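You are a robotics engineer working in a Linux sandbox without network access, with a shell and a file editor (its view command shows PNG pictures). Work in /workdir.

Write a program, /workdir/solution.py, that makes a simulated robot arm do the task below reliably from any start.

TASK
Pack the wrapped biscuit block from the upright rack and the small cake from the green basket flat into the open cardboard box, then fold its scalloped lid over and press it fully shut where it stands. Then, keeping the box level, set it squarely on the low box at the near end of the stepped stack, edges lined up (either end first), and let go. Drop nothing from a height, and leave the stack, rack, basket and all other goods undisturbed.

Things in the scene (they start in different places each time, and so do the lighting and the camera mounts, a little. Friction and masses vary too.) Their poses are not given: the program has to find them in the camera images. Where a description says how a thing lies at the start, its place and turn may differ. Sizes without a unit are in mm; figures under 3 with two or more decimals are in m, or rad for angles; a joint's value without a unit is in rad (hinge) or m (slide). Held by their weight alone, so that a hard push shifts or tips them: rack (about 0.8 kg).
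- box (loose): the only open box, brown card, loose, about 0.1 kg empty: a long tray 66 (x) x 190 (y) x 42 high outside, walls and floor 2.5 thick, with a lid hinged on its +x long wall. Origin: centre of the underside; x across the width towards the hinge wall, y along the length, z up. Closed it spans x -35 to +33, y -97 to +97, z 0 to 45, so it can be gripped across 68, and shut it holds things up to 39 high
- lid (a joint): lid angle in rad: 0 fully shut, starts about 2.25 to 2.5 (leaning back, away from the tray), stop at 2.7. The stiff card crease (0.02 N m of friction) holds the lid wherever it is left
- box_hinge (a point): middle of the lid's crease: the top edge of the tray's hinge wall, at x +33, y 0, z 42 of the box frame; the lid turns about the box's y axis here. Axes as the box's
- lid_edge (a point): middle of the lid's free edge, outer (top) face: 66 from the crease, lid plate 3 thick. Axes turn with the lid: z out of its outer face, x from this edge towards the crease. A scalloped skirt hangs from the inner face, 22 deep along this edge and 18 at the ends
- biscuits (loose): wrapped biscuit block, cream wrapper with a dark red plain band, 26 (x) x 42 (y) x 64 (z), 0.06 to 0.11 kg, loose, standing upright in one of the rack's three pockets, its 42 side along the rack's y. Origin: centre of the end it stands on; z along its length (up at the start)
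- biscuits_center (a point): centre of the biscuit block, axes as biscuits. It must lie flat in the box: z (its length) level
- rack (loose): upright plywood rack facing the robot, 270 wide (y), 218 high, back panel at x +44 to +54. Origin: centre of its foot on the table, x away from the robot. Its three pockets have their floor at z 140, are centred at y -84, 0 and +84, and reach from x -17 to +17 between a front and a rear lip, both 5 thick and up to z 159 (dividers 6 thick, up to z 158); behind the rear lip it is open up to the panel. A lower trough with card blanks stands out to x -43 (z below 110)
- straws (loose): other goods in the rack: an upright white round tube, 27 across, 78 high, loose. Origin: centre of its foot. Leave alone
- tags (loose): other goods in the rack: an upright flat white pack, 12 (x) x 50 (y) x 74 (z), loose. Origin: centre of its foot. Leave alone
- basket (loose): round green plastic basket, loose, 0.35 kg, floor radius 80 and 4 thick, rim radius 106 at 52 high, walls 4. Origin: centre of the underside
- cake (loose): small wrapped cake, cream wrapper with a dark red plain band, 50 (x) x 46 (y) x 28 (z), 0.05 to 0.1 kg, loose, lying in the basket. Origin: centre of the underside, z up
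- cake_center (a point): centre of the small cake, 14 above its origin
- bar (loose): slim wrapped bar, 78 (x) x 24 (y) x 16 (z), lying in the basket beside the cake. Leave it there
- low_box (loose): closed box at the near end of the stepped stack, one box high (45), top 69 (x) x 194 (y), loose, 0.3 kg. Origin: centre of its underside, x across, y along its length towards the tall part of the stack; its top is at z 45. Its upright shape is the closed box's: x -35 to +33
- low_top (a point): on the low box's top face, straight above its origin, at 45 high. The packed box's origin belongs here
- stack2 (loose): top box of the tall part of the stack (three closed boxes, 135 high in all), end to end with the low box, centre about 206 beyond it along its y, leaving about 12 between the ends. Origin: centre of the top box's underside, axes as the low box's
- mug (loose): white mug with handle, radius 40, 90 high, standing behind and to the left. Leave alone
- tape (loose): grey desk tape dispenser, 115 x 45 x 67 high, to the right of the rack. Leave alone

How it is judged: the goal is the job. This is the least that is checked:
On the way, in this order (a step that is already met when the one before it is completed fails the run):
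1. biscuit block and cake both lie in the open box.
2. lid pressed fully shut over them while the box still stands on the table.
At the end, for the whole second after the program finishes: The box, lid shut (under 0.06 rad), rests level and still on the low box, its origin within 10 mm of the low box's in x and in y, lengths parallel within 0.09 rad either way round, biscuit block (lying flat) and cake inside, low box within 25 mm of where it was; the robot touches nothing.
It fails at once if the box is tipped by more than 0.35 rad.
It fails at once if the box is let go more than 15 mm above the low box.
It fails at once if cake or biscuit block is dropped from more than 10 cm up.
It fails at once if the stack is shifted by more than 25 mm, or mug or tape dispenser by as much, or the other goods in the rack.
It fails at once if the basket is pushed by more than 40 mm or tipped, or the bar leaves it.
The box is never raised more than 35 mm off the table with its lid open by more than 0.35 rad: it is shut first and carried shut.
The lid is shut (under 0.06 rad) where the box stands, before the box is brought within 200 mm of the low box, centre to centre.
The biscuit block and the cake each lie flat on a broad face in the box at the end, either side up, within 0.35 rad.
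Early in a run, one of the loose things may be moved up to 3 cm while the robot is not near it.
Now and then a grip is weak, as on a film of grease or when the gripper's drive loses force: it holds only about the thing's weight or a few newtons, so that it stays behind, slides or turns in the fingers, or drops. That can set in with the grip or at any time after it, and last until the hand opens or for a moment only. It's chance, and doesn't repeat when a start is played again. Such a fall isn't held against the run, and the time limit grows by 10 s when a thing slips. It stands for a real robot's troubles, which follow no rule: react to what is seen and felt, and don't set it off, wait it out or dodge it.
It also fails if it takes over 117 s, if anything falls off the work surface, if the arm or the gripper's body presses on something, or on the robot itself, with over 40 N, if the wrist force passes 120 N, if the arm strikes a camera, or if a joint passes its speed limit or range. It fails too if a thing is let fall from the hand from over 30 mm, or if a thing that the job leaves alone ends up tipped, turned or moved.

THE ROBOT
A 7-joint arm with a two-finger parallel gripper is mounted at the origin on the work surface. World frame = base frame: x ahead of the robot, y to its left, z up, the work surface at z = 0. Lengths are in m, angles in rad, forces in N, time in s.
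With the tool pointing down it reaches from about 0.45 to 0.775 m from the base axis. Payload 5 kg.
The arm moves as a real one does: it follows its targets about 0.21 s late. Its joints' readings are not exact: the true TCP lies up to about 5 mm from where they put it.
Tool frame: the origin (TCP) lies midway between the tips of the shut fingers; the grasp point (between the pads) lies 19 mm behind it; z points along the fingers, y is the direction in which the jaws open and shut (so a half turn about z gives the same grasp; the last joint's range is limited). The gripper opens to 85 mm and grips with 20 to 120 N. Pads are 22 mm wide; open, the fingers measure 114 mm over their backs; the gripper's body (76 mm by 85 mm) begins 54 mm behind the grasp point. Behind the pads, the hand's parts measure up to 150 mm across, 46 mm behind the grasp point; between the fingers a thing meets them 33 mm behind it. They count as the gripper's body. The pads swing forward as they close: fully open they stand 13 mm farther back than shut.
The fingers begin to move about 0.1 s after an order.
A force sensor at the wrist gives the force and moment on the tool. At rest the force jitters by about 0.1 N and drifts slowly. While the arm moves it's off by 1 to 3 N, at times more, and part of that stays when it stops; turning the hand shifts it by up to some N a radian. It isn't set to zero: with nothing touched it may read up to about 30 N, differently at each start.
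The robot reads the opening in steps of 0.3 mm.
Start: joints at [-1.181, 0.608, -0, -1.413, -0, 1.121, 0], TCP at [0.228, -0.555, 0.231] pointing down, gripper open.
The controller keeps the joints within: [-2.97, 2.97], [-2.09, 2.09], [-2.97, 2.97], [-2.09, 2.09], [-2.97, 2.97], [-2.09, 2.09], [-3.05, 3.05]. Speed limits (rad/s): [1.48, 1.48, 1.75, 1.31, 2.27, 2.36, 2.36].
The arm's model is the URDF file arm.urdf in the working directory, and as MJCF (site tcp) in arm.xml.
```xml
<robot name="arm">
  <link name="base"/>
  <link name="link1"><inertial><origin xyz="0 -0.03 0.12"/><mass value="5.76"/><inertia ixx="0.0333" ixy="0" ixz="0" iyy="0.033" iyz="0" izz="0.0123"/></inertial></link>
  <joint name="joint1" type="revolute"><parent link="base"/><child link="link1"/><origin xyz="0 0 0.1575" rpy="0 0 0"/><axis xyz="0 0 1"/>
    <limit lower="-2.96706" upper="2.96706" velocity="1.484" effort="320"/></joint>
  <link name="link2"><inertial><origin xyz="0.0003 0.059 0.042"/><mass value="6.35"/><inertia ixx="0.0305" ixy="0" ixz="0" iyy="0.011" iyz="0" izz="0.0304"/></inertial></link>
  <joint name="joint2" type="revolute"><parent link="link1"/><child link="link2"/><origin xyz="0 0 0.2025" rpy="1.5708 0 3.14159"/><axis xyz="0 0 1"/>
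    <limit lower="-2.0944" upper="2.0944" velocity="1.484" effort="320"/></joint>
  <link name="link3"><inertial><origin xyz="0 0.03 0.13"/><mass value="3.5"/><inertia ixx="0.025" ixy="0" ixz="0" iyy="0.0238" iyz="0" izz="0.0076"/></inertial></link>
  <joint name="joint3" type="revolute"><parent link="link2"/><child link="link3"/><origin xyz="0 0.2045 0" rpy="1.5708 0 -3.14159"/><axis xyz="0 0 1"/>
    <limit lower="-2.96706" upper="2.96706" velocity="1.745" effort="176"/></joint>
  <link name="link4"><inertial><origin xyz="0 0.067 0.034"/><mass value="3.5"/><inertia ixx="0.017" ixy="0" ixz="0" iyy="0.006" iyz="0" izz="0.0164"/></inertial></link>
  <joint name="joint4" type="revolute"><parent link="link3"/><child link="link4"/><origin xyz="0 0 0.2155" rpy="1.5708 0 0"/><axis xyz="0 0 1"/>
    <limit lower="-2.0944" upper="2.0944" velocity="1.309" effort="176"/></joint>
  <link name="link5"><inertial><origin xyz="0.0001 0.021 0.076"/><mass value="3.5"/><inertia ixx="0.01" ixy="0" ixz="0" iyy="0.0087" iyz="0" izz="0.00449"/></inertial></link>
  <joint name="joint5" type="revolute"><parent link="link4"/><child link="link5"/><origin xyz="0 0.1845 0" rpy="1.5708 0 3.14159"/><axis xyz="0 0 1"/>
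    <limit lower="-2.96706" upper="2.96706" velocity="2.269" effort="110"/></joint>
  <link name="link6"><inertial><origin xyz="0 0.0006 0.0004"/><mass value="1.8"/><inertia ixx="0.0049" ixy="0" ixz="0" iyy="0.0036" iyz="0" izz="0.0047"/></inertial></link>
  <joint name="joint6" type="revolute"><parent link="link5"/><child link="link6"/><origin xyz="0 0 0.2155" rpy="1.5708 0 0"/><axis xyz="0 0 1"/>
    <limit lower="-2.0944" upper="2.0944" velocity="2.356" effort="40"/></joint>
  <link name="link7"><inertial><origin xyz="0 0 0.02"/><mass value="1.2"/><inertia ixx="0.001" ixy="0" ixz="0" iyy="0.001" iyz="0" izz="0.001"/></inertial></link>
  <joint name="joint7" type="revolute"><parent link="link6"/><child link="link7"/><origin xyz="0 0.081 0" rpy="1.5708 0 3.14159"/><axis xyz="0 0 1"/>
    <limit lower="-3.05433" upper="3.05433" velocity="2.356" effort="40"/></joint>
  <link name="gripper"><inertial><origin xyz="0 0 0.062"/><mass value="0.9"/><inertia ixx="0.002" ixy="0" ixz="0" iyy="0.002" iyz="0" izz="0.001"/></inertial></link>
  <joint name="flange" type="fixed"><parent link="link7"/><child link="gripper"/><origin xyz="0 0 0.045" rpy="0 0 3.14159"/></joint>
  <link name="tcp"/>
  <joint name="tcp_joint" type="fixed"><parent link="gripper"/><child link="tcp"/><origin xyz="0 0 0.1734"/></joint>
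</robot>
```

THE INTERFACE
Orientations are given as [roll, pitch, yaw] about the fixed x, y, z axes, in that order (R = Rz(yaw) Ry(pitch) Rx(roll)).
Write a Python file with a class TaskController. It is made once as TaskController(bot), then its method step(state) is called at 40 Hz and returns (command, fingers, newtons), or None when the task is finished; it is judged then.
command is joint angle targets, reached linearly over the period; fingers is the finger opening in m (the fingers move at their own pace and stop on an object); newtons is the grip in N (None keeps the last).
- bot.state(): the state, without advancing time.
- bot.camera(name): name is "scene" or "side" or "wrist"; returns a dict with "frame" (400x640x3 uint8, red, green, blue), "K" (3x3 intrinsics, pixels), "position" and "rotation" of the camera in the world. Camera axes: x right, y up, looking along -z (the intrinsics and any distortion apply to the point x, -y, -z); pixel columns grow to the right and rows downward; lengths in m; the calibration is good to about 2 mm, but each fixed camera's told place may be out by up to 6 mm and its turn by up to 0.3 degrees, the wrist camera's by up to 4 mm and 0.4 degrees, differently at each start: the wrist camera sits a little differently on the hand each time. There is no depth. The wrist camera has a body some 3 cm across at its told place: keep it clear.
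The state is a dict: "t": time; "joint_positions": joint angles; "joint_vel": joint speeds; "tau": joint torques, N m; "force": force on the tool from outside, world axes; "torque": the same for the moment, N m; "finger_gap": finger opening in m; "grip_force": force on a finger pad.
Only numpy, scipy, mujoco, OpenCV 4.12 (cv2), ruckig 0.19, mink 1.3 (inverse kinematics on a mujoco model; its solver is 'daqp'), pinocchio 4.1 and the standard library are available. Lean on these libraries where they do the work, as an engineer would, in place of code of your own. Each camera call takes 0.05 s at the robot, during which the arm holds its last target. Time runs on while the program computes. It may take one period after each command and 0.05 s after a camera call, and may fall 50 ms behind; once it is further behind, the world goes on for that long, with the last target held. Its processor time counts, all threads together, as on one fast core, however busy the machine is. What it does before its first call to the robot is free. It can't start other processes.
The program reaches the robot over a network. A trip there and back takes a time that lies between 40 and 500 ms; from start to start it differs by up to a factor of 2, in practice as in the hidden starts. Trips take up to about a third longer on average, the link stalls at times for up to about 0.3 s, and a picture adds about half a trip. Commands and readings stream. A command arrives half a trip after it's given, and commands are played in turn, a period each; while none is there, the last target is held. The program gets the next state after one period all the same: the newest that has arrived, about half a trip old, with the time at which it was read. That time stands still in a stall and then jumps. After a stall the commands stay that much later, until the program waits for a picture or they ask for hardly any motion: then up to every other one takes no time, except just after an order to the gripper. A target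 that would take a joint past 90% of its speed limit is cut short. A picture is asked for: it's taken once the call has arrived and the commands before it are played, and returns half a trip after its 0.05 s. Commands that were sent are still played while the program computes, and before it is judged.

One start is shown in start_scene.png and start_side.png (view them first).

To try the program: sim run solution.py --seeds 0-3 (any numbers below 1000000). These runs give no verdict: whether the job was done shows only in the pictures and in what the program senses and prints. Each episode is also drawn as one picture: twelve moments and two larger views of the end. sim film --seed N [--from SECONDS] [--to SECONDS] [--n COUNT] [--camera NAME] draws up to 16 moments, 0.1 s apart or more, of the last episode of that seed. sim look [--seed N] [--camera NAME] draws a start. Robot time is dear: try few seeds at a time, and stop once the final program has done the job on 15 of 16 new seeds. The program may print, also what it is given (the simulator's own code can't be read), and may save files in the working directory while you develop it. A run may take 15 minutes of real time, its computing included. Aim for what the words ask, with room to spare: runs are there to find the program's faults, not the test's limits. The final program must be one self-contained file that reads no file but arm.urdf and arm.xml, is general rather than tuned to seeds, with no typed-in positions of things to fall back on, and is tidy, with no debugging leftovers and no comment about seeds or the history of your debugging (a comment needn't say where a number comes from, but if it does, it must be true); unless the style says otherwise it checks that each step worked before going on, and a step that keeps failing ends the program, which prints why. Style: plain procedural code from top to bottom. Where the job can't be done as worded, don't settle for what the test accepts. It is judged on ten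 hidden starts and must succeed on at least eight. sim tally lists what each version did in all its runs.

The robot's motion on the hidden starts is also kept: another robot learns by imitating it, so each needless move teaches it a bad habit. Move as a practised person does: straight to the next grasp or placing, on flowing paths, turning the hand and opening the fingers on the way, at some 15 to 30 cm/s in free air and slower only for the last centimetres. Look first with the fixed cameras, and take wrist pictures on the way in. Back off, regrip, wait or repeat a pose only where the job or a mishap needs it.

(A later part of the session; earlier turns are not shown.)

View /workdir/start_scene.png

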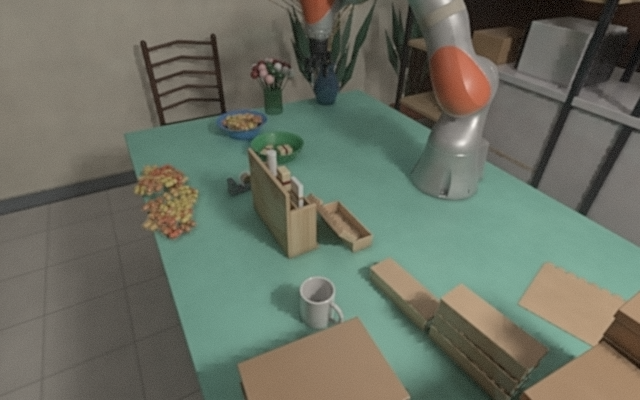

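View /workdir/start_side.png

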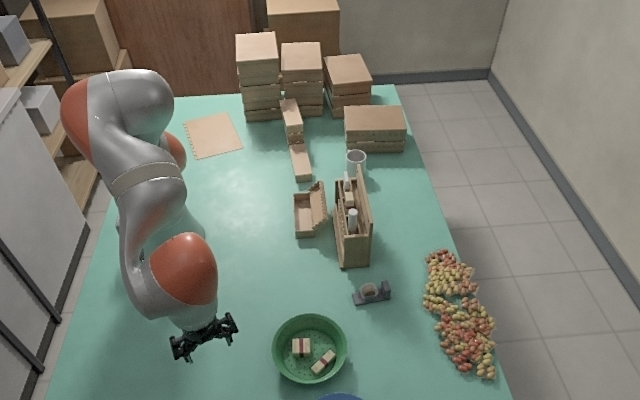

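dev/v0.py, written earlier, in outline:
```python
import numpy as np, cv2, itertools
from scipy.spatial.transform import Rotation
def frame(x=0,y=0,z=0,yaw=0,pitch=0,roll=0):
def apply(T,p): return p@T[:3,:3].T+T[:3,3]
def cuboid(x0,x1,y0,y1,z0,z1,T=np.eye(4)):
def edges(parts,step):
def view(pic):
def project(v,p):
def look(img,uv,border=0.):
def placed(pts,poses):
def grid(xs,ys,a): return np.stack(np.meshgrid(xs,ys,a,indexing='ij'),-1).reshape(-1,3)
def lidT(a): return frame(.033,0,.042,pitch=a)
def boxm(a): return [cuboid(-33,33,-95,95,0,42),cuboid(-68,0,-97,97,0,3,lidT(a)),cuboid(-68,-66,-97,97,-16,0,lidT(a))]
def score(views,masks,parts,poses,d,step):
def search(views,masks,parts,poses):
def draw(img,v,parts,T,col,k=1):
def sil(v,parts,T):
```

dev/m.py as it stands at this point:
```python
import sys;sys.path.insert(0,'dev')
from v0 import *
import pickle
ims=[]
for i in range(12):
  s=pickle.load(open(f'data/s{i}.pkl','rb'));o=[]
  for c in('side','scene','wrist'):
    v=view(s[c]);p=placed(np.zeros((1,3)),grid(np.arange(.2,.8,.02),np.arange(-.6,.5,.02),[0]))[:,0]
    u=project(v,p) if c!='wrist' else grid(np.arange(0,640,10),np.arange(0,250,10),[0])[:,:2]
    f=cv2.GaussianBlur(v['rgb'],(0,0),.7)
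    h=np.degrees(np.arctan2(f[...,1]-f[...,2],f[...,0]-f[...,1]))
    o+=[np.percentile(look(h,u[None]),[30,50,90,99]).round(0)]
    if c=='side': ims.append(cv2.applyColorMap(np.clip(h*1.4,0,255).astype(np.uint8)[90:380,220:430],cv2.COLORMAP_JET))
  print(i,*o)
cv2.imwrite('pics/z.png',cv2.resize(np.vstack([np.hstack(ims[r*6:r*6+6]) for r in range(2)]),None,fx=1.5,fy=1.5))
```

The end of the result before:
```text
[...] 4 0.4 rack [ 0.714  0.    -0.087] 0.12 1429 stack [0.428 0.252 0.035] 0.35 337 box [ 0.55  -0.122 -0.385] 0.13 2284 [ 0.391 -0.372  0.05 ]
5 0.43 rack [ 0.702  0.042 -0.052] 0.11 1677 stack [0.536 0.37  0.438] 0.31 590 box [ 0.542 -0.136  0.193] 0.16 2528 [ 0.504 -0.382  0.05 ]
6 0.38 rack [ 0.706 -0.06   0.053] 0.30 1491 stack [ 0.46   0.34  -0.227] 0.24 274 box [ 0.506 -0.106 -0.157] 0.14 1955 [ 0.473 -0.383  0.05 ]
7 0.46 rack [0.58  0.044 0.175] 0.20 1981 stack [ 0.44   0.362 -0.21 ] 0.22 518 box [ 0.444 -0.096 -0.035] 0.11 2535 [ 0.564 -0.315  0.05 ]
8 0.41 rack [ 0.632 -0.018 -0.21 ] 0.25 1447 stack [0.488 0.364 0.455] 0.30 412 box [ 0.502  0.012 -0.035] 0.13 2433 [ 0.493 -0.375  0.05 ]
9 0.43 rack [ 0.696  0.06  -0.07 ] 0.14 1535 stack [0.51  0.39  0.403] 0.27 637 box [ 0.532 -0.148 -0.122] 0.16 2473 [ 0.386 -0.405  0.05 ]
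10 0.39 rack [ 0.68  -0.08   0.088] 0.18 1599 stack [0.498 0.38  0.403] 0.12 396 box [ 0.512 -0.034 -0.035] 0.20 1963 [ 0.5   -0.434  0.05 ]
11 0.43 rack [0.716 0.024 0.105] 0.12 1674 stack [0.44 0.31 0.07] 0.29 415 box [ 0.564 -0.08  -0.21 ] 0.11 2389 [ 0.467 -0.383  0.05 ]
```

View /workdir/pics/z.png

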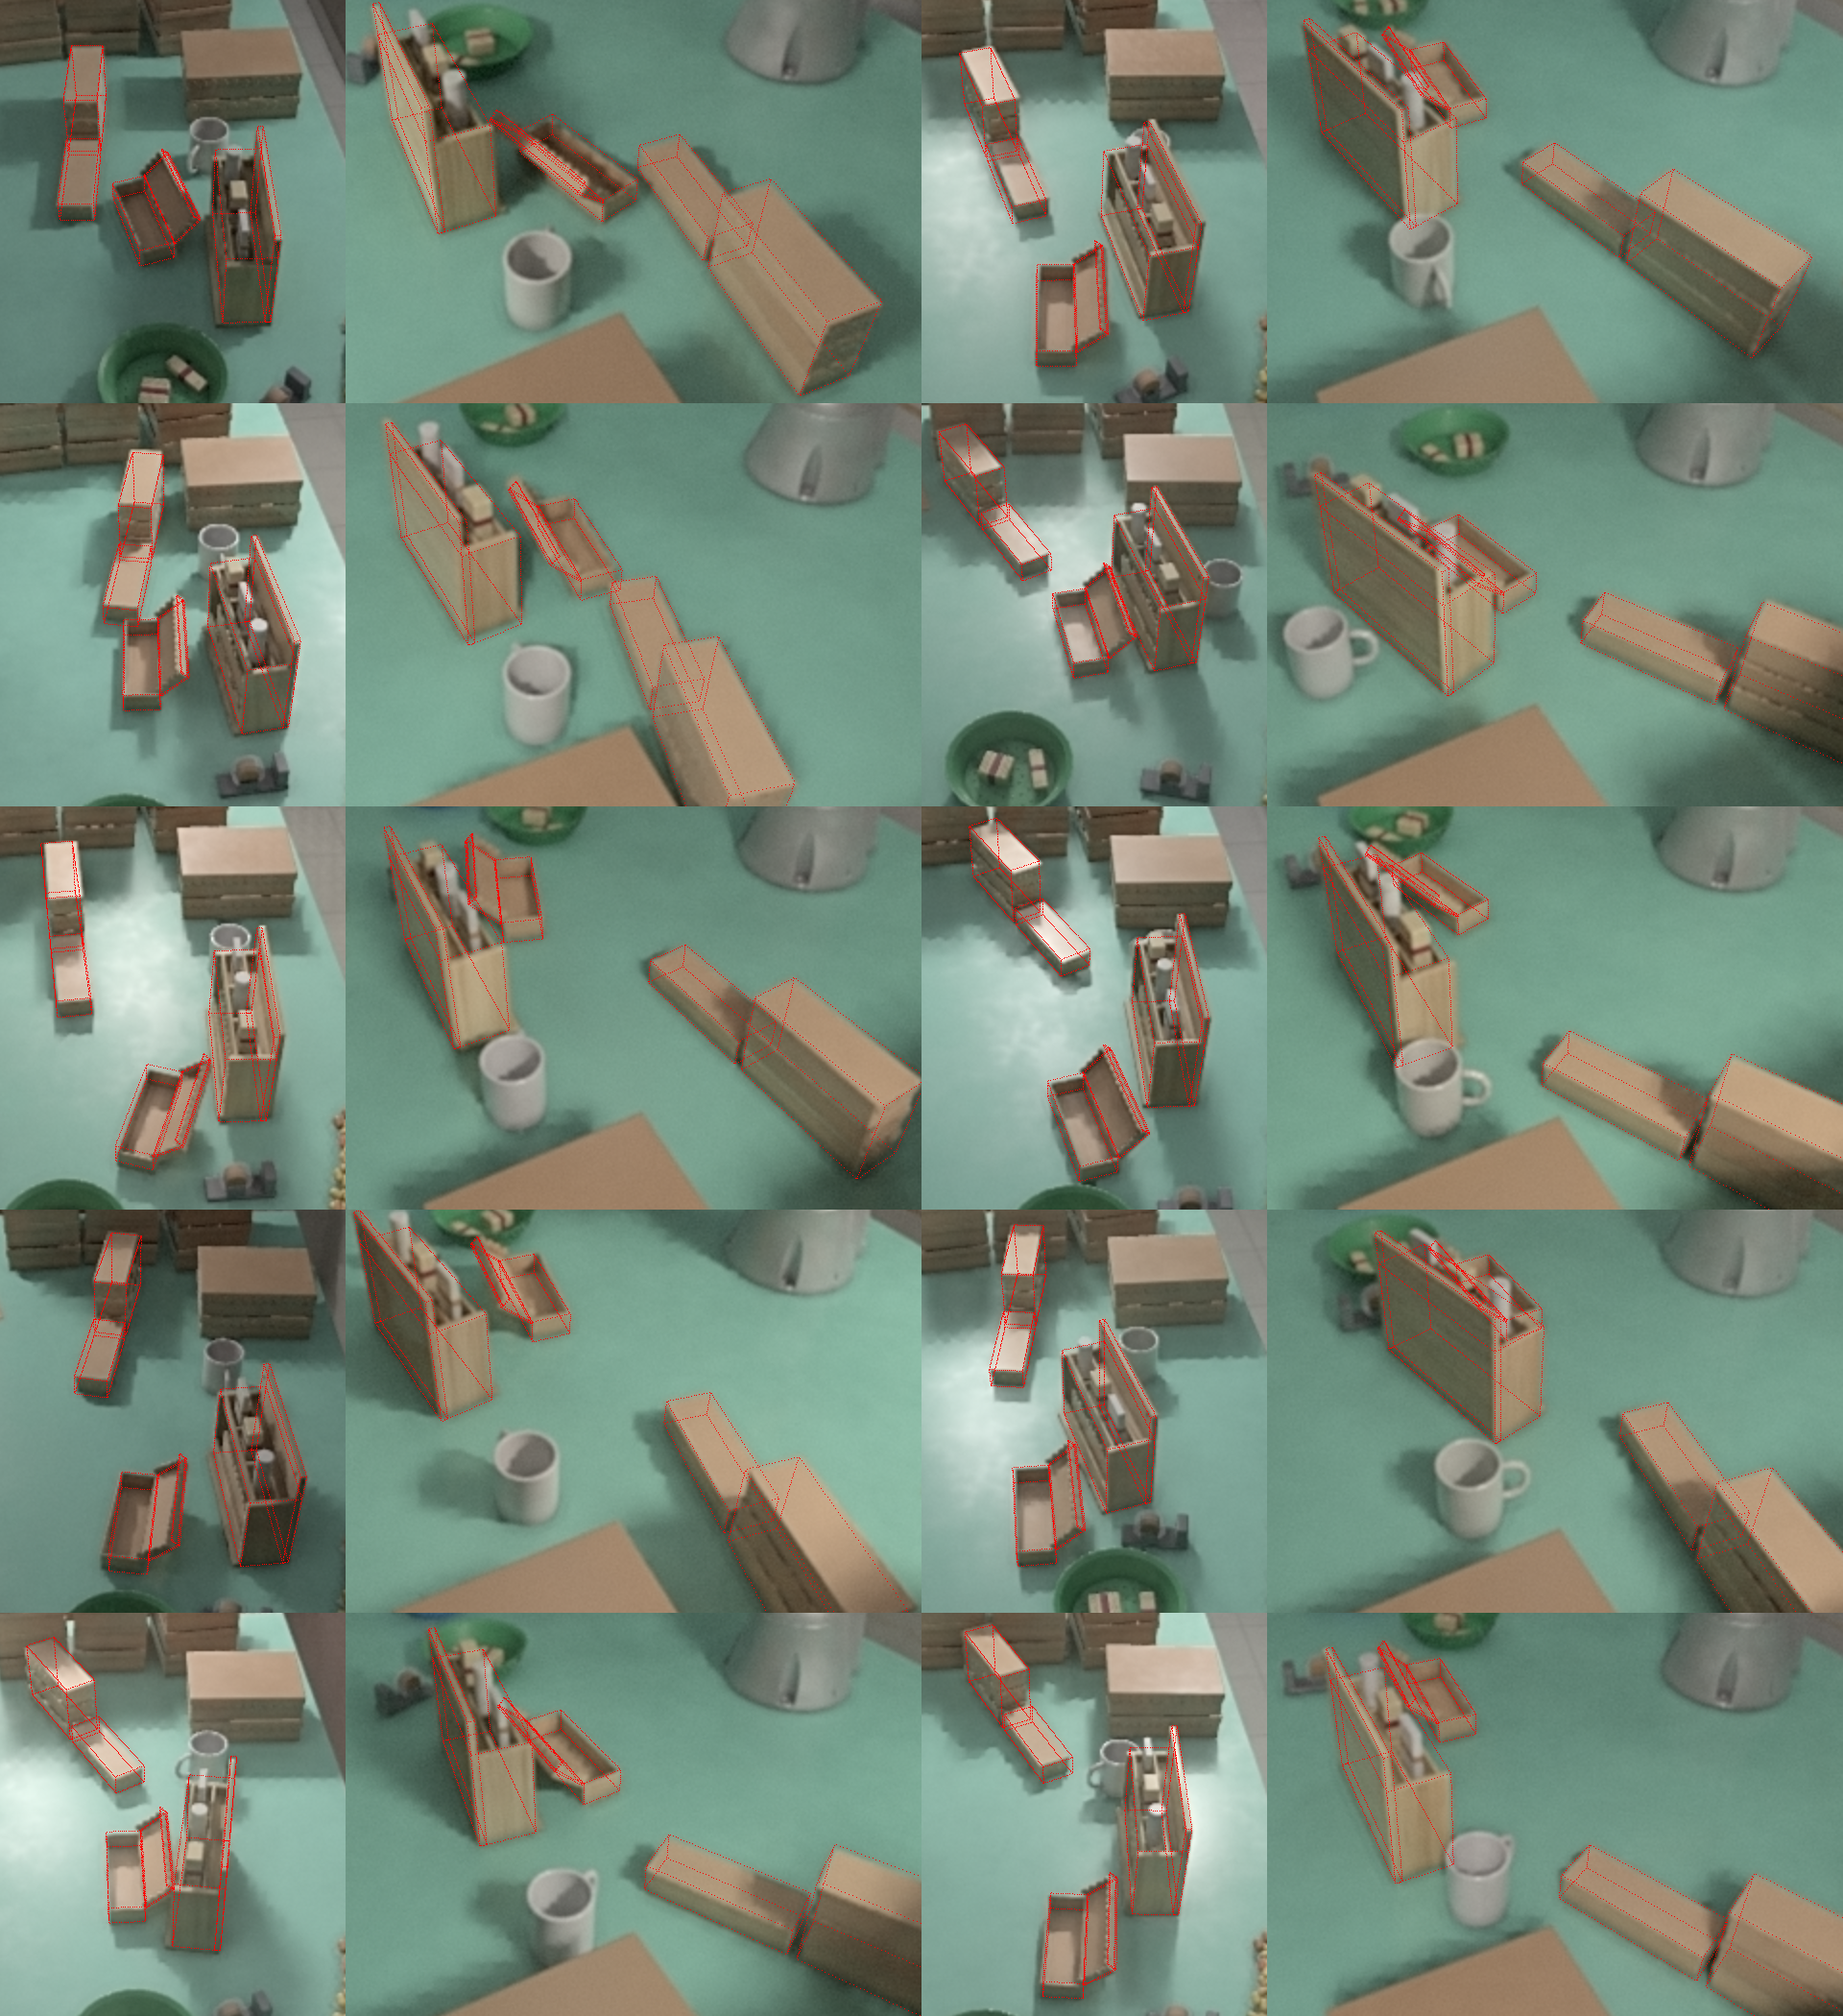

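```bash
cd /workdir; cat > dev/tour.py <<'E'
import sys;sys.path.insert(0,'/workdir/dev')
from v0 import *
import mink,mujoco,pickle,time,os
model=mujoco.MjModel.from_xml_path('arm.xml');conf=mink.Configuration(model)
task=mink.FrameTask('tcp','site',1.,.3,lm_damping=1e-3);post=mink.PostureTask(model,cost=[0,0,.05,0,0,0,0]);post.set_target(np.zeros(7))
lim=[mink.ConfigurationLimit(model)]
def hand(p): return frame(*p[:4],-p[4],np.pi)
def ik(p):
    task.set_target(mink.SE3.from_matrix(hand(p)))
    for _ in range(2): conf.integrate_inplace(mink.solve_ik(conf,[task,post],1.,'daqp',damping=1e-6,limits=lim),1.)
    return conf.q.copy()
class TaskController:
    def __init__(s,bot): s.bot=bot;s.g=None;s.log=[];s.pics=[]
    def step(s,st):
        s.st=st
        if s.g is None: s.g=s.run()
        r=next(s.g,None);s.log.append((st,r))
        if r is None: pickle.dump((s.pics,s.log,s.o),open('/workdir/data/tour_%d.pkl'%time.time_ns(),'wb'))
        return r
    def go(s,p,gap=.085):
        p=np.array(p,float);n=int(max(np.linalg.norm(p[:3]-s.p[:3])/.25,abs(p[3:]-s.p[3:]).max()/1.2)/.025)+1
        k=np.hanning(18)[1:-1];u=np.convolve(np.r_[np.zeros(15),np.linspace(0,1,n+1)[1:],np.ones(15)],k/k.sum(),'valid')
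        for a in u: s.q=ik(s.p+a*(p-s.p));yield s.q,gap,40
        s.p=p;s.gap=gap
    def snap(s,name,n=4,twice=False):
        for _ in range(n): yield s.q,s.gap,40
        s.pics.append((name,s.bot.camera('wrist'),s.bot.state(),s.q))
        if twice:
            for _ in range(20): yield s.q,s.gap,40
            s.pics.append((name+'2',s.bot.camera('wrist'),s.bot.state(),s.q))
    def run(s):
        P={c:s.bot.camera(c) for c in('side','scene','wrist')}
        for c in P: s.pics.append((c,P[c],s.st,None))
        vs,o=coarse(P);s.o=o;conf.update(s.st['joint_positions']);T=conf.get_transform_frame_to_world('tcp','site').as_matrix()
        s.p=np.r_[T[:3,3],np.arctan2(T[1,0],T[0,0]),0]
        b=o['basket'];yield from s.go([b[0],b[1],.13,-.6,0]);yield from s.snap('cake',2,True)
        x=o['box'][0];yield from s.go([x[0],x[1],.17,x[2],0]);yield from s.snap('box',4,True)
        r=o['rack'][0];yield from s.go([r[0]-.04,r[1],.28,r[2],.44]);yield from s.snap('rack',6,True)
        yield from s.go([x[0],x[1],.17,x[2]+1.57,-.26],.045);yield from s.snap('box90',12)
        yield from s.go([x[0],x[1],.13,x[2]+1.57,0],.068);yield from s.snap('box90v',12)
        yield from s.go([x[0]-.02,x[1],.25,x[2],.3],0);yield from s.snap('front',20)
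        l=o['stack'][0];yield from s.go([l[0],l[1]-.08,.17,l[2]+1.57,0]);yield from s.snap('low',12)
E
sim run dev/tour.py --seeds 3,8,0 ; i=0; for f in $(ls data/tour_*.pkl | sort); do mv $f data/t$i.pkl; i=$((i+1)); done
cat > dev/m.py <<'E'
import pickle,cv2,numpy as np
ims=[]
for i in range(2):
    P,log,o=pickle.load(open(f'data/t{i}.pkl','rb'))
    ims+=[p[1]['frame'][...,::-1] for p in P if p[0] in('cake','box','rack','box90','box90v','front')]
    for a,b in zip(P,P[1:]):
        if b[0][-1]=='2': print(a[0],(a[1]['position']-b[1]['position']).round(4),a[2]['t'],cv2.phaseCorrelate(a[1]['frame'][:240,:,0].astype(float),b[1]['frame'][:240,:,0].astype(float)))
cv2.imwrite('pics/z.png',np.vstack([np.hstack(ims[r*3:r*3+3]) for r in range(4)]))
E
python dev/m.py
```

View /workdir/pics/z.png

```text
seed 3: ran (19.3 s, 0.08 s of it while the program computed)
  peaks (forces smoothed over 0.04 s; joint_speed as a share of its limit): {'wrist_N': 1.77, 'joint_speed': 0.7}
seed 8: ran (21.31 s, 0.07 s of it while the program computed)
  peaks (forces smoothed over 0.04 s; joint_speed as a share of its limit): {'wrist_N': 2.21, 'joint_speed': 0.68}
seed 0: ran (19.61 s, 0.12 s of it while the program computed)
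  peaks (forces smoothed over 0.04 s; joint_speed as a share of its limit): {'wrist_N': 1.59, 'joint_speed': 0.58}
seed 0 drawn, picture: /workdir/pics/film_15_0.png
seed 3 drawn, picture: /workdir/pics/film_15_3.png
seed 8 drawn, picture: /workdir/pics/film_15_8.png
3 run
cake [-0.0099 -0.0076  0.0035] 2.95 ((14.71674766876248, 6.082495143435295), 0.09863809467194018)
box [-0.0002 -0.0079 -0.001 ] 5.5667 ((3.636038809045772, 5.773646122892217), 0.15667089294195183)
rack [-0.0012 -0.0047 -0.0032] 8.1917 ((6.151857719279008, 5.96280024941467), 0.4996964748266821)
cake [-0.0094 -0.005   0.0032] 3.1333 ((13.69425348005143, 12.963289792588682), 0.2764522126108668)
box [ 0.0003 -0.0072 -0.0007] 6.15 ((-0.30647943740586925, -0.2992399848243821), 0.18588087136462073)
rack [-0.0009 -0.0025 -0.0025] 8.725 ((3.7169060919615617, 4.054031063419799), 0.5188897983445246)
```

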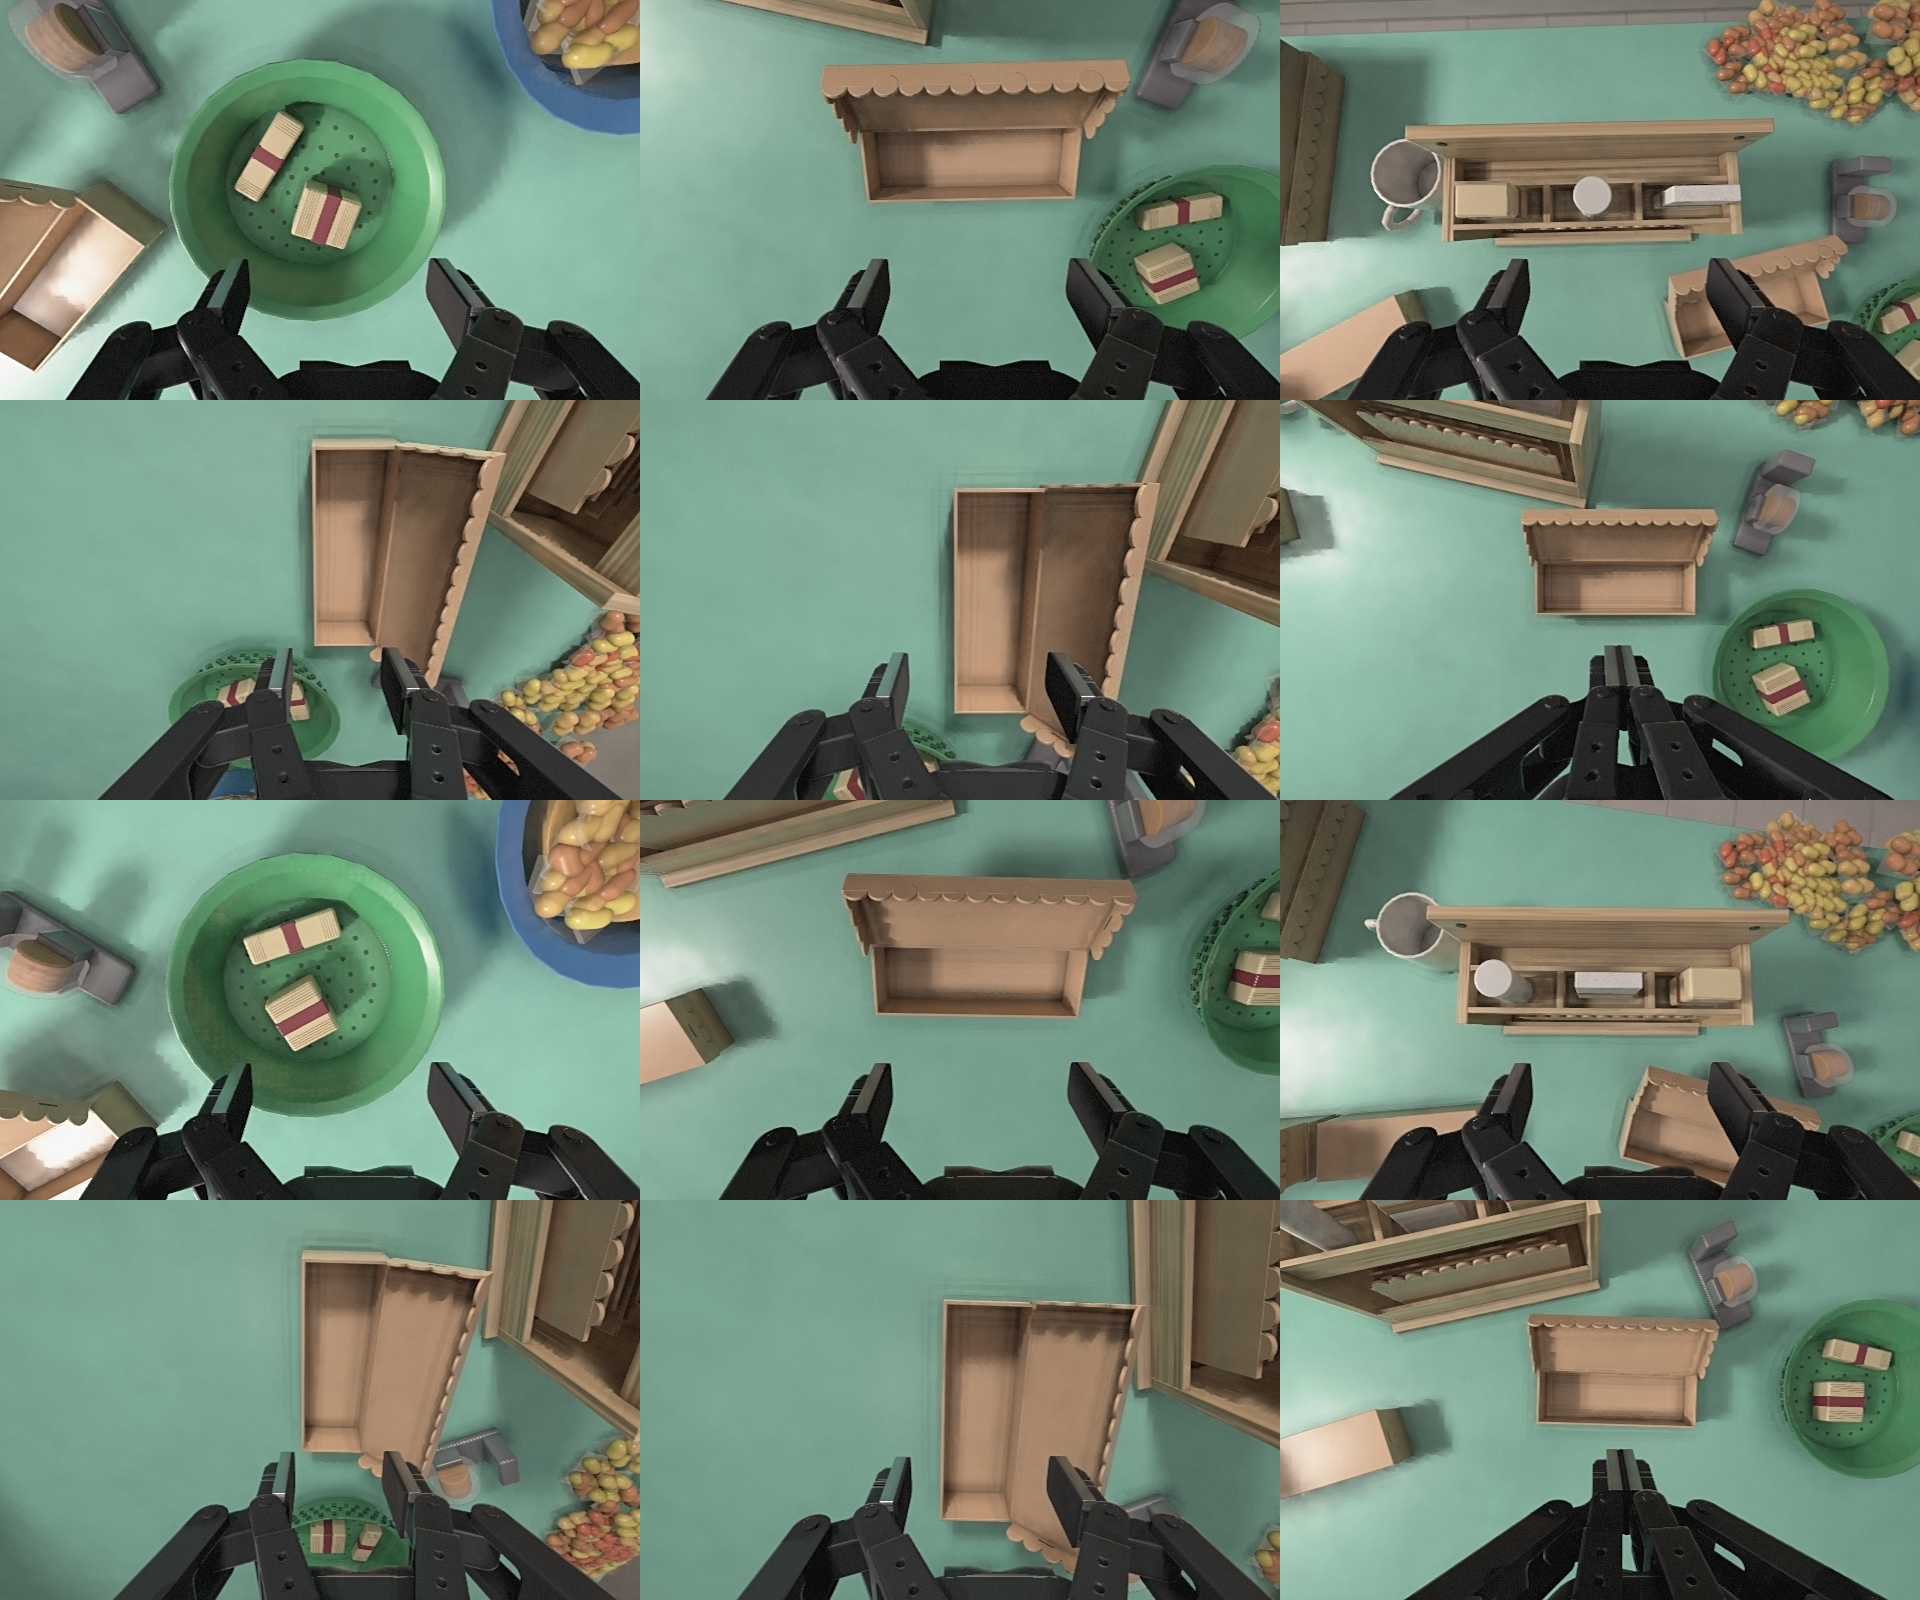

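```bash
cd /workdir; cat > dev/p1.py <<'E'
import itertools
from types import SimpleNamespace as Record

import cv2
import mink
import mujoco
import numpy as np
from scipy.spatial.transform import Rotation

cv2.setNumThreads(1)
MM = 1e-3
EYE = np.eye(4)


# ---------------------------------------------------------------- geometry

def frame(x=0., y=0., z=0., yaw=0., pitch=0., roll=0.):
    T = np.eye(4)
    T[:3, :3] = Rotation.from_euler("xyz", [roll, pitch, yaw]).as_matrix()
    T[:3, 3] = x, y, z
    return T


def apply(T, points):
    return np.asarray(points) @ T[:3, :3].T + T[:3, 3]


def grid(*axes):
    return np.stack(np.meshgrid(*axes, indexing="ij"), -1).reshape(-1, len(axes))


def wrap(angle, period=2 * np.pi):
    return (angle + period / 2) % period - period / 2


def heading(T):
    return np.arctan2(T[1, 0], T[0, 0])


def cuboid(x0, x1, y0, y1, z0, z1):
    """A solid, given in mm, as (centre frame, half sizes)."""
    low, high = np.array([x0, y0, z0]) * MM, np.array([x1, y1, z1]) * MM
    return frame(*(low + high) / 2), np.abs(high - low) / 2


def moved(T, solids):
    return [(T @ centre, half) for centre, half in solids]


def edges_of(solids, step):
    """Samples of the solids' edges: rows of (point, direction, outward bisector)."""
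    rows = []
    for T, half in solids:
        for a, sb, sc in itertools.product(range(3), (-1, 1), (-1, 1)):
            b, c, n = (a + 1) % 3, (a + 2) % 3, int(round(2 * half[a] / step))
            middle = T[:3, 3] + sb * half[b] * T[:3, b] + sc * half[c] * T[:3, c]
            outward = (sb * T[:3, b] + sc * T[:3, c]) / np.sqrt(2)
            rows += [(middle + ((2 * i + 1) / n - 1) * half[a] * T[:3, a], T[:3, a], outward) for i in range(n)]
    return np.array(rows).reshape(-1, 3, 3)


def shape(solids, step, marks=(), lid=()):
    """A model to look for: solids, painted marks on them, and solids that turn with the lid."""
    return Record(solids=list(solids), lid=list(lid), edges=edges_of([*solids, *marks], step),
                  lid_edges=edges_of(lid, step))


def lid_frame(angle):
    return frame(33 * MM, 0, 42 * MM, pitch=angle)


def posed(model, pose, base=EYE):
    """Edges and solids of a model at pose = (x, y, z, yaw, pitch, roll, lid angle), taken in the frame base."""
    T = base @ frame(*pose[:6])
    edges, solids = [], []
    for F, rows, parts in (T, model.edges, model.solids), (T @ lid_frame(pose[6]), model.lid_edges, model.lid):
        rows = rows @ F[:3, :3].T
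        rows[:, 0] += F[:3, 3]
        edges.append(rows)
        solids += moved(F, parts)
    return np.vstack(edges), solids


def pose_of(x=0., y=0., z=0., yaw=0., pitch=0., roll=0., lid=0.):
    return np.array([x, y, z, yaw, pitch, roll, lid], float)


def pad_setback(gap):
    """How far the fingertips stand behind the TCP: they swing on links about 57 mm long."""
    sine = (gap / 2 - 6.5 * MM) / (57 * MM)
    return 57 * MM * (1 - np.sqrt(1 - sine ** 2))


def hand_solids(gap):
    """The hand in the tool frame, slightly oversize."""
    g, tip = gap / 2 / MM, -pad_setback(gap) / MM
    solids = [cuboid(-39, 39, -44, 44, -170, -68)]
    for s in -1, 1:
        solids += [cuboid(-12.5, 12.5, s * (g - .5), s * (g + 15), tip - 40, tip + 1.5),
                   cuboid(-21, 21, s * (g - 2), s * (g + 33), -110, tip - 35)]
    return solids


# ---------------------------------------------------------------- vision

def make_view(picture, shift=np.zeros(3)):
    """A picture with its camera frame (z ahead); shift corrects the camera's place, in its own axes."""
    roll, pitch, yaw = picture["rotation"]
    T = frame(*picture["position"], yaw, pitch, roll) @ frame(roll=np.pi) @ frame(*shift)
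    rgb = picture["frame"].astype(np.float32)
    r, g, b = cv2.split(cv2.GaussianBlur(rgb, (0, 0), .7))
    # Hue stays put under glare and shade: band -10, card 40, cream and wood 50 to 115, basket 143, table 160.
    hue = wrap(np.degrees(np.arctan2(g - b, r - g)) - 120, 360) + 120
    light = np.log(rgb.mean(2) + 15)
    return Record(T=T, K=picture["K"], hue=hue, colour=np.hypot(g - b, r - g) / (g + 15),
                  features=cv2.merge([light, 2 * (r - g) / 150, (g - b) / 150]), blockers=[])


def project(view, points):
    local = (points - view.T[:3, 3]) @ view.T[:3, :3]
    return local[..., :2] / np.maximum(local[..., 2:], MM) * np.diag(view.K)[:2] + view.K[:2, 2]


def pixel_at_height(view, pixel, z):
    ray = view.T[:3, :3] @ np.linalg.solve(view.K, [*pixel, 1])
    return view.T[:3, 3] + ray * (z - view.T[2, 3]) / ray[2]


def sample(image, pixels, outside=0.):
    return cv2.remap(image, pixels.astype(np.float32), None, cv2.INTER_LINEAR, borderValue=outside)


def in_sight(view, points, solids):
    """Which points are inside the picture and not hidden by a solid."""
    pixels = project(view, points)
    seen = ((pixels > 4) & (pixels < np.array(view.hue.shape[::-1]) - 5)).all(1)
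    for T, half in [*solids, *view.blockers]:
        eye = (view.T[:3, 3] - T[:3, 3]) @ T[:3, :3]
        ray = (points - view.T[:3, 3]) @ T[:3, :3] + 1e-12
        a, b = (.1 * MM - half - eye) / ray, (half - .1 * MM - eye) / ray
        enter, leave = np.minimum(a, b).max(1), np.maximum(a, b).min(1)
        seen &= ~((enter < leave) & (enter < 1) & (leave > 0))
    return seen


def silhouette(view, solids):
    mask = np.zeros(view.hue.shape, np.uint8)
    for T, half in solids:
        corners = project(view, apply(T, grid(*[(-1, 1)] * 3) * half))
        cv2.fillConvexPoly(mask, cv2.convexHull(corners.clip(-9999, 9999).round().astype(np.int32)), 1)
    return mask > 0


def match_edges(view, edges, solids, reach):
    """For each visible edge sample, the nearest strong picture edge within reach pixels along its normal."""
    index = np.flatnonzero(in_sight(view, edges[:, 0], solids))
    if not len(index):
        return index, np.zeros((0, 2)), np.zeros((0, 2)), np.zeros(0), np.zeros(0)
    pixels = project(view, edges[index, 0])
    along = project(view, edges[index, 0] + MM * edges[index, 1]) - pixels
    along /= np.linalg.norm(along, axis=1, keepdims=True) + 1e-9
    normal = along[:, ::-1] * [-1, 1]
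    steps = np.arange(-reach - 1.5, reach + 1.6, .5)
    line = pixels[:, None] + steps[:, None] * normal[:, None]
    profile = sum(sample(view.features, line + k * along[:, None]) for k in (-1.5, 0, 1.5)) / 3
    strength, steps = np.linalg.norm(profile[:, 4:] - profile[:, :-4], axis=2), steps[2:-2]
    before, here, after = strength[:, :-2], strength[:, 1:-1], strength[:, 2:]
    merit = np.where((here >= before) & (here > after), here, 0) * np.exp(-(steps[1:-1] / reach) ** 2)
    pick = np.arange(len(index)), merit.argmax(1)
    offset = steps[1:-1][pick[1]] + (.25 * (after - before) / np.maximum(2 * here - before - after, 1e-6))[pick].clip(-.5, .5)
    weight = np.where(merit[pick] > 0, (here[pick] - .04) / .2, 0).clip(0, 1)
    return index, pixels, normal, offset, weight


def fit(views, model, pose, spread, base=EYE, reaches=(6, 4, 3, 2, 2), prior=None):
    """Pull a model's edges onto the pictures' edges. spread is the prior's deviation per pose entry (0: fixed).

    Returns the pose and its support: the share of the visible edges that the pictures confirm.
    """
    pose, free = pose.copy(), np.flatnonzero(spread)
    prior = pose.copy() if prior is None else prior
    for reach in reaches:
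        edges, solids = posed(model, pose, base)
        nudged = [posed(model, pose + 1e-4 * np.eye(7)[i], base)[0][:, 0] for i in free]
        slopes, offsets, weights = [], [], []
        for view in views:
            index, pixels, normal, offset, weight = match_edges(view, edges, solids, reach)
            slopes.append(np.stack([((project(view, p[index]) - pixels) * normal).sum(1) / 1e-4 for p in nudged], 1))
            offsets.append(offset)
            weights.append(weight)
        J, offset, weight = np.vstack(slopes), np.concatenate(offsets), np.concatenate(weights)
        stiffness, step = 4 / spread[free] ** 2, np.zeros(len(free))
        for scale in reach, reach / 2, reach / 3, reach / 3:
            w = weight / (1 + ((offset - J @ step) / scale) ** 2) ** 2
            step = np.linalg.solve(J.T * w @ J + np.diag(stiffness), J.T * w @ offset + stiffness * (prior - pose)[free])
        pose[free] += step
    return pose, float((weight * (np.abs(offset - J @ step) < 1)).sum() / max(len(offset), 15))


LID = [cuboid(-68, 0, -97, 97, 0, 3), cuboid(-68, -66, -97, 97, -13, 0)]
TRAY = [cuboid(-33, -30.5, -95, 95, 0, 42), cuboid(30.5, 33, -95, 95, 0, 42),
        cuboid(-33, 33, -95, -92.5, 0, 42), cuboid(-33, 33, 92.5, 95, 0, 42), cuboid(-33, 33, -95, 95, 0, 2.5)]
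OPEN_BOX = shape(TRAY, 7 * MM, lid=LID)
SHUT_BOX = shape([cuboid(-35, 33, -97, 97, 0, 45)], 5 * MM)
STACK = shape([cuboid(-35, 33, -97, 97, 0, 45), cuboid(-35, 33, 109, 303, 0, 135)], 7 * MM)
RACK = shape([cuboid(44, 54, -135, 135, 0, 218), cuboid(-30, 44, -135, -127, 0, 165), cuboid(-30, 44, 127, 135, 0, 165),
              cuboid(-22, -17, -127, 127, 132, 159), cuboid(17, 22, -127, 127, 132, 159), cuboid(-43, 54, -135, 135, 0, 8)], 10 * MM)
CAKE = shape([cuboid(-25, 25, -23, 23, -14, 14)], 3.5 * MM, marks=[cuboid(-5.5, 5.5, -23, 23, -14, 14)])
BAR = shape([cuboid(-39, 39, -12, 12, -8, 8)], 4 * MM, marks=[cuboid(-5.5, 5.5, -12, 12, -8, 8)])
BISCUITS = shape([cuboid(-13, 13, -21, 21, -32, 32)], 3.5 * MM, marks=[cuboid(-13, 13, -21, 21, -7, 7)])
E
cat > dev/util.py <<'E'
import sys;sys.path.insert(0,'/workdir/dev');sys.path.insert(0,'/workdir')
import pickle,cv2,numpy as np,time
def overlay(S,pic,v,items,k=2,crop=None):
    im=cv2.resize(pic['frame'][...,::-1],None,fx=k,fy=k,interpolation=cv2.INTER_CUBIC)
    for it in items:
        e,so=S.posed(*it);p=e[:,0][S.in_sight(v,e[:,0],so)]
        for u in S.project(v,p): cv2.circle(im,tuple((((u+.5)*k-.5)*16).round().astype(int).tolist()),14,(255,0,0),-1,cv2.LINE_AA,4)
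    return im if crop is None else im[crop[0]*k:crop[1]*k,crop[2]*k:crop[3]*k]
def tile(ims,n,f='/workdir/pics/z.png'):
    h=max(i.shape[0] for i in ims);w=max(i.shape[1] for i in ims)
    ims=[cv2.copyMakeBorder(i,0,h-i.shape[0],0,w-i.shape[1],0) for i in ims]
    ims+=[np.zeros_like(ims[0])]*(-len(ims)%n)
    cv2.imwrite(f,np.vstack([np.hstack(ims[r:r+n]) for r in range(0,len(ims),n)]))
E
cat > dev/m.py <<'E'
from util import *
import p1 as S
from p1 import *
m=mujoco.MjModel.from_xml_path('arm.xml');d=mujoco.MjData(m)
def tcp(q):
    d.qpos[:]=q;mujoco.mj_kinematics(m,d);T=np.eye(4);T[:3,:3]=d.site_xmat[0].reshape(3,3);T[:3,3]=d.site_xpos[0];return T
print([round(pad_setback(g*MM)/MM,1) for g in(0,42,68,85)])
PADS=shape([cuboid(-11,11,s*42.6,s*50,-13-37,-13) for s in(-1,1)],1.5*MM)
e=PADS.edges;p=e[:,0]/MM
keep=((abs(p[:,2]+13)<.01)&((abs(p[:,1])<42.7)|(p[:,0]>10.9))&(p[:,0]>-9))|((p[:,0]<-10.9)&(abs(p[:,1])<42.7)&(p[:,2]>-40)&(p[:,2]<-16))
PADS.edges=e[keep]
ims=[];R=[]
for i in range(12):
    s=pickle.load(open(f'data/s{i}.pkl','rb'));v=make_view(s['wrist']);H=tcp(s['state']['joint_positions'])
    t=time.time();po,su=fit([v],PADS,pose_of(),pose_of(.01,.01,.01),H,(16,12,8,4,2,2))
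    print(i,(po[:3]/MM).round(1),round(su,2),round(time.time()-t,3));R.append(po[:3]/MM)
    ims.append(overlay(S,s['wrist'],v,[(PADS,po,H)],3,(245,345,190,510)))
print(np.mean(R,0),np.std(R,0))
tile(ims,2)
E
PYTHONPATH=dev python dev/m.py
```

View /workdir/pics/z.png

```text
Traceback (most recent call last):
  File "/workdir/dev/m.py", line 1, in <module>
    from util import *
  File "/workdir/dev/util.py", line 2, in <module>
    import pickle,cv2,numpy as np,time
ModuleNotFoundError: No module named 'cv2'
```

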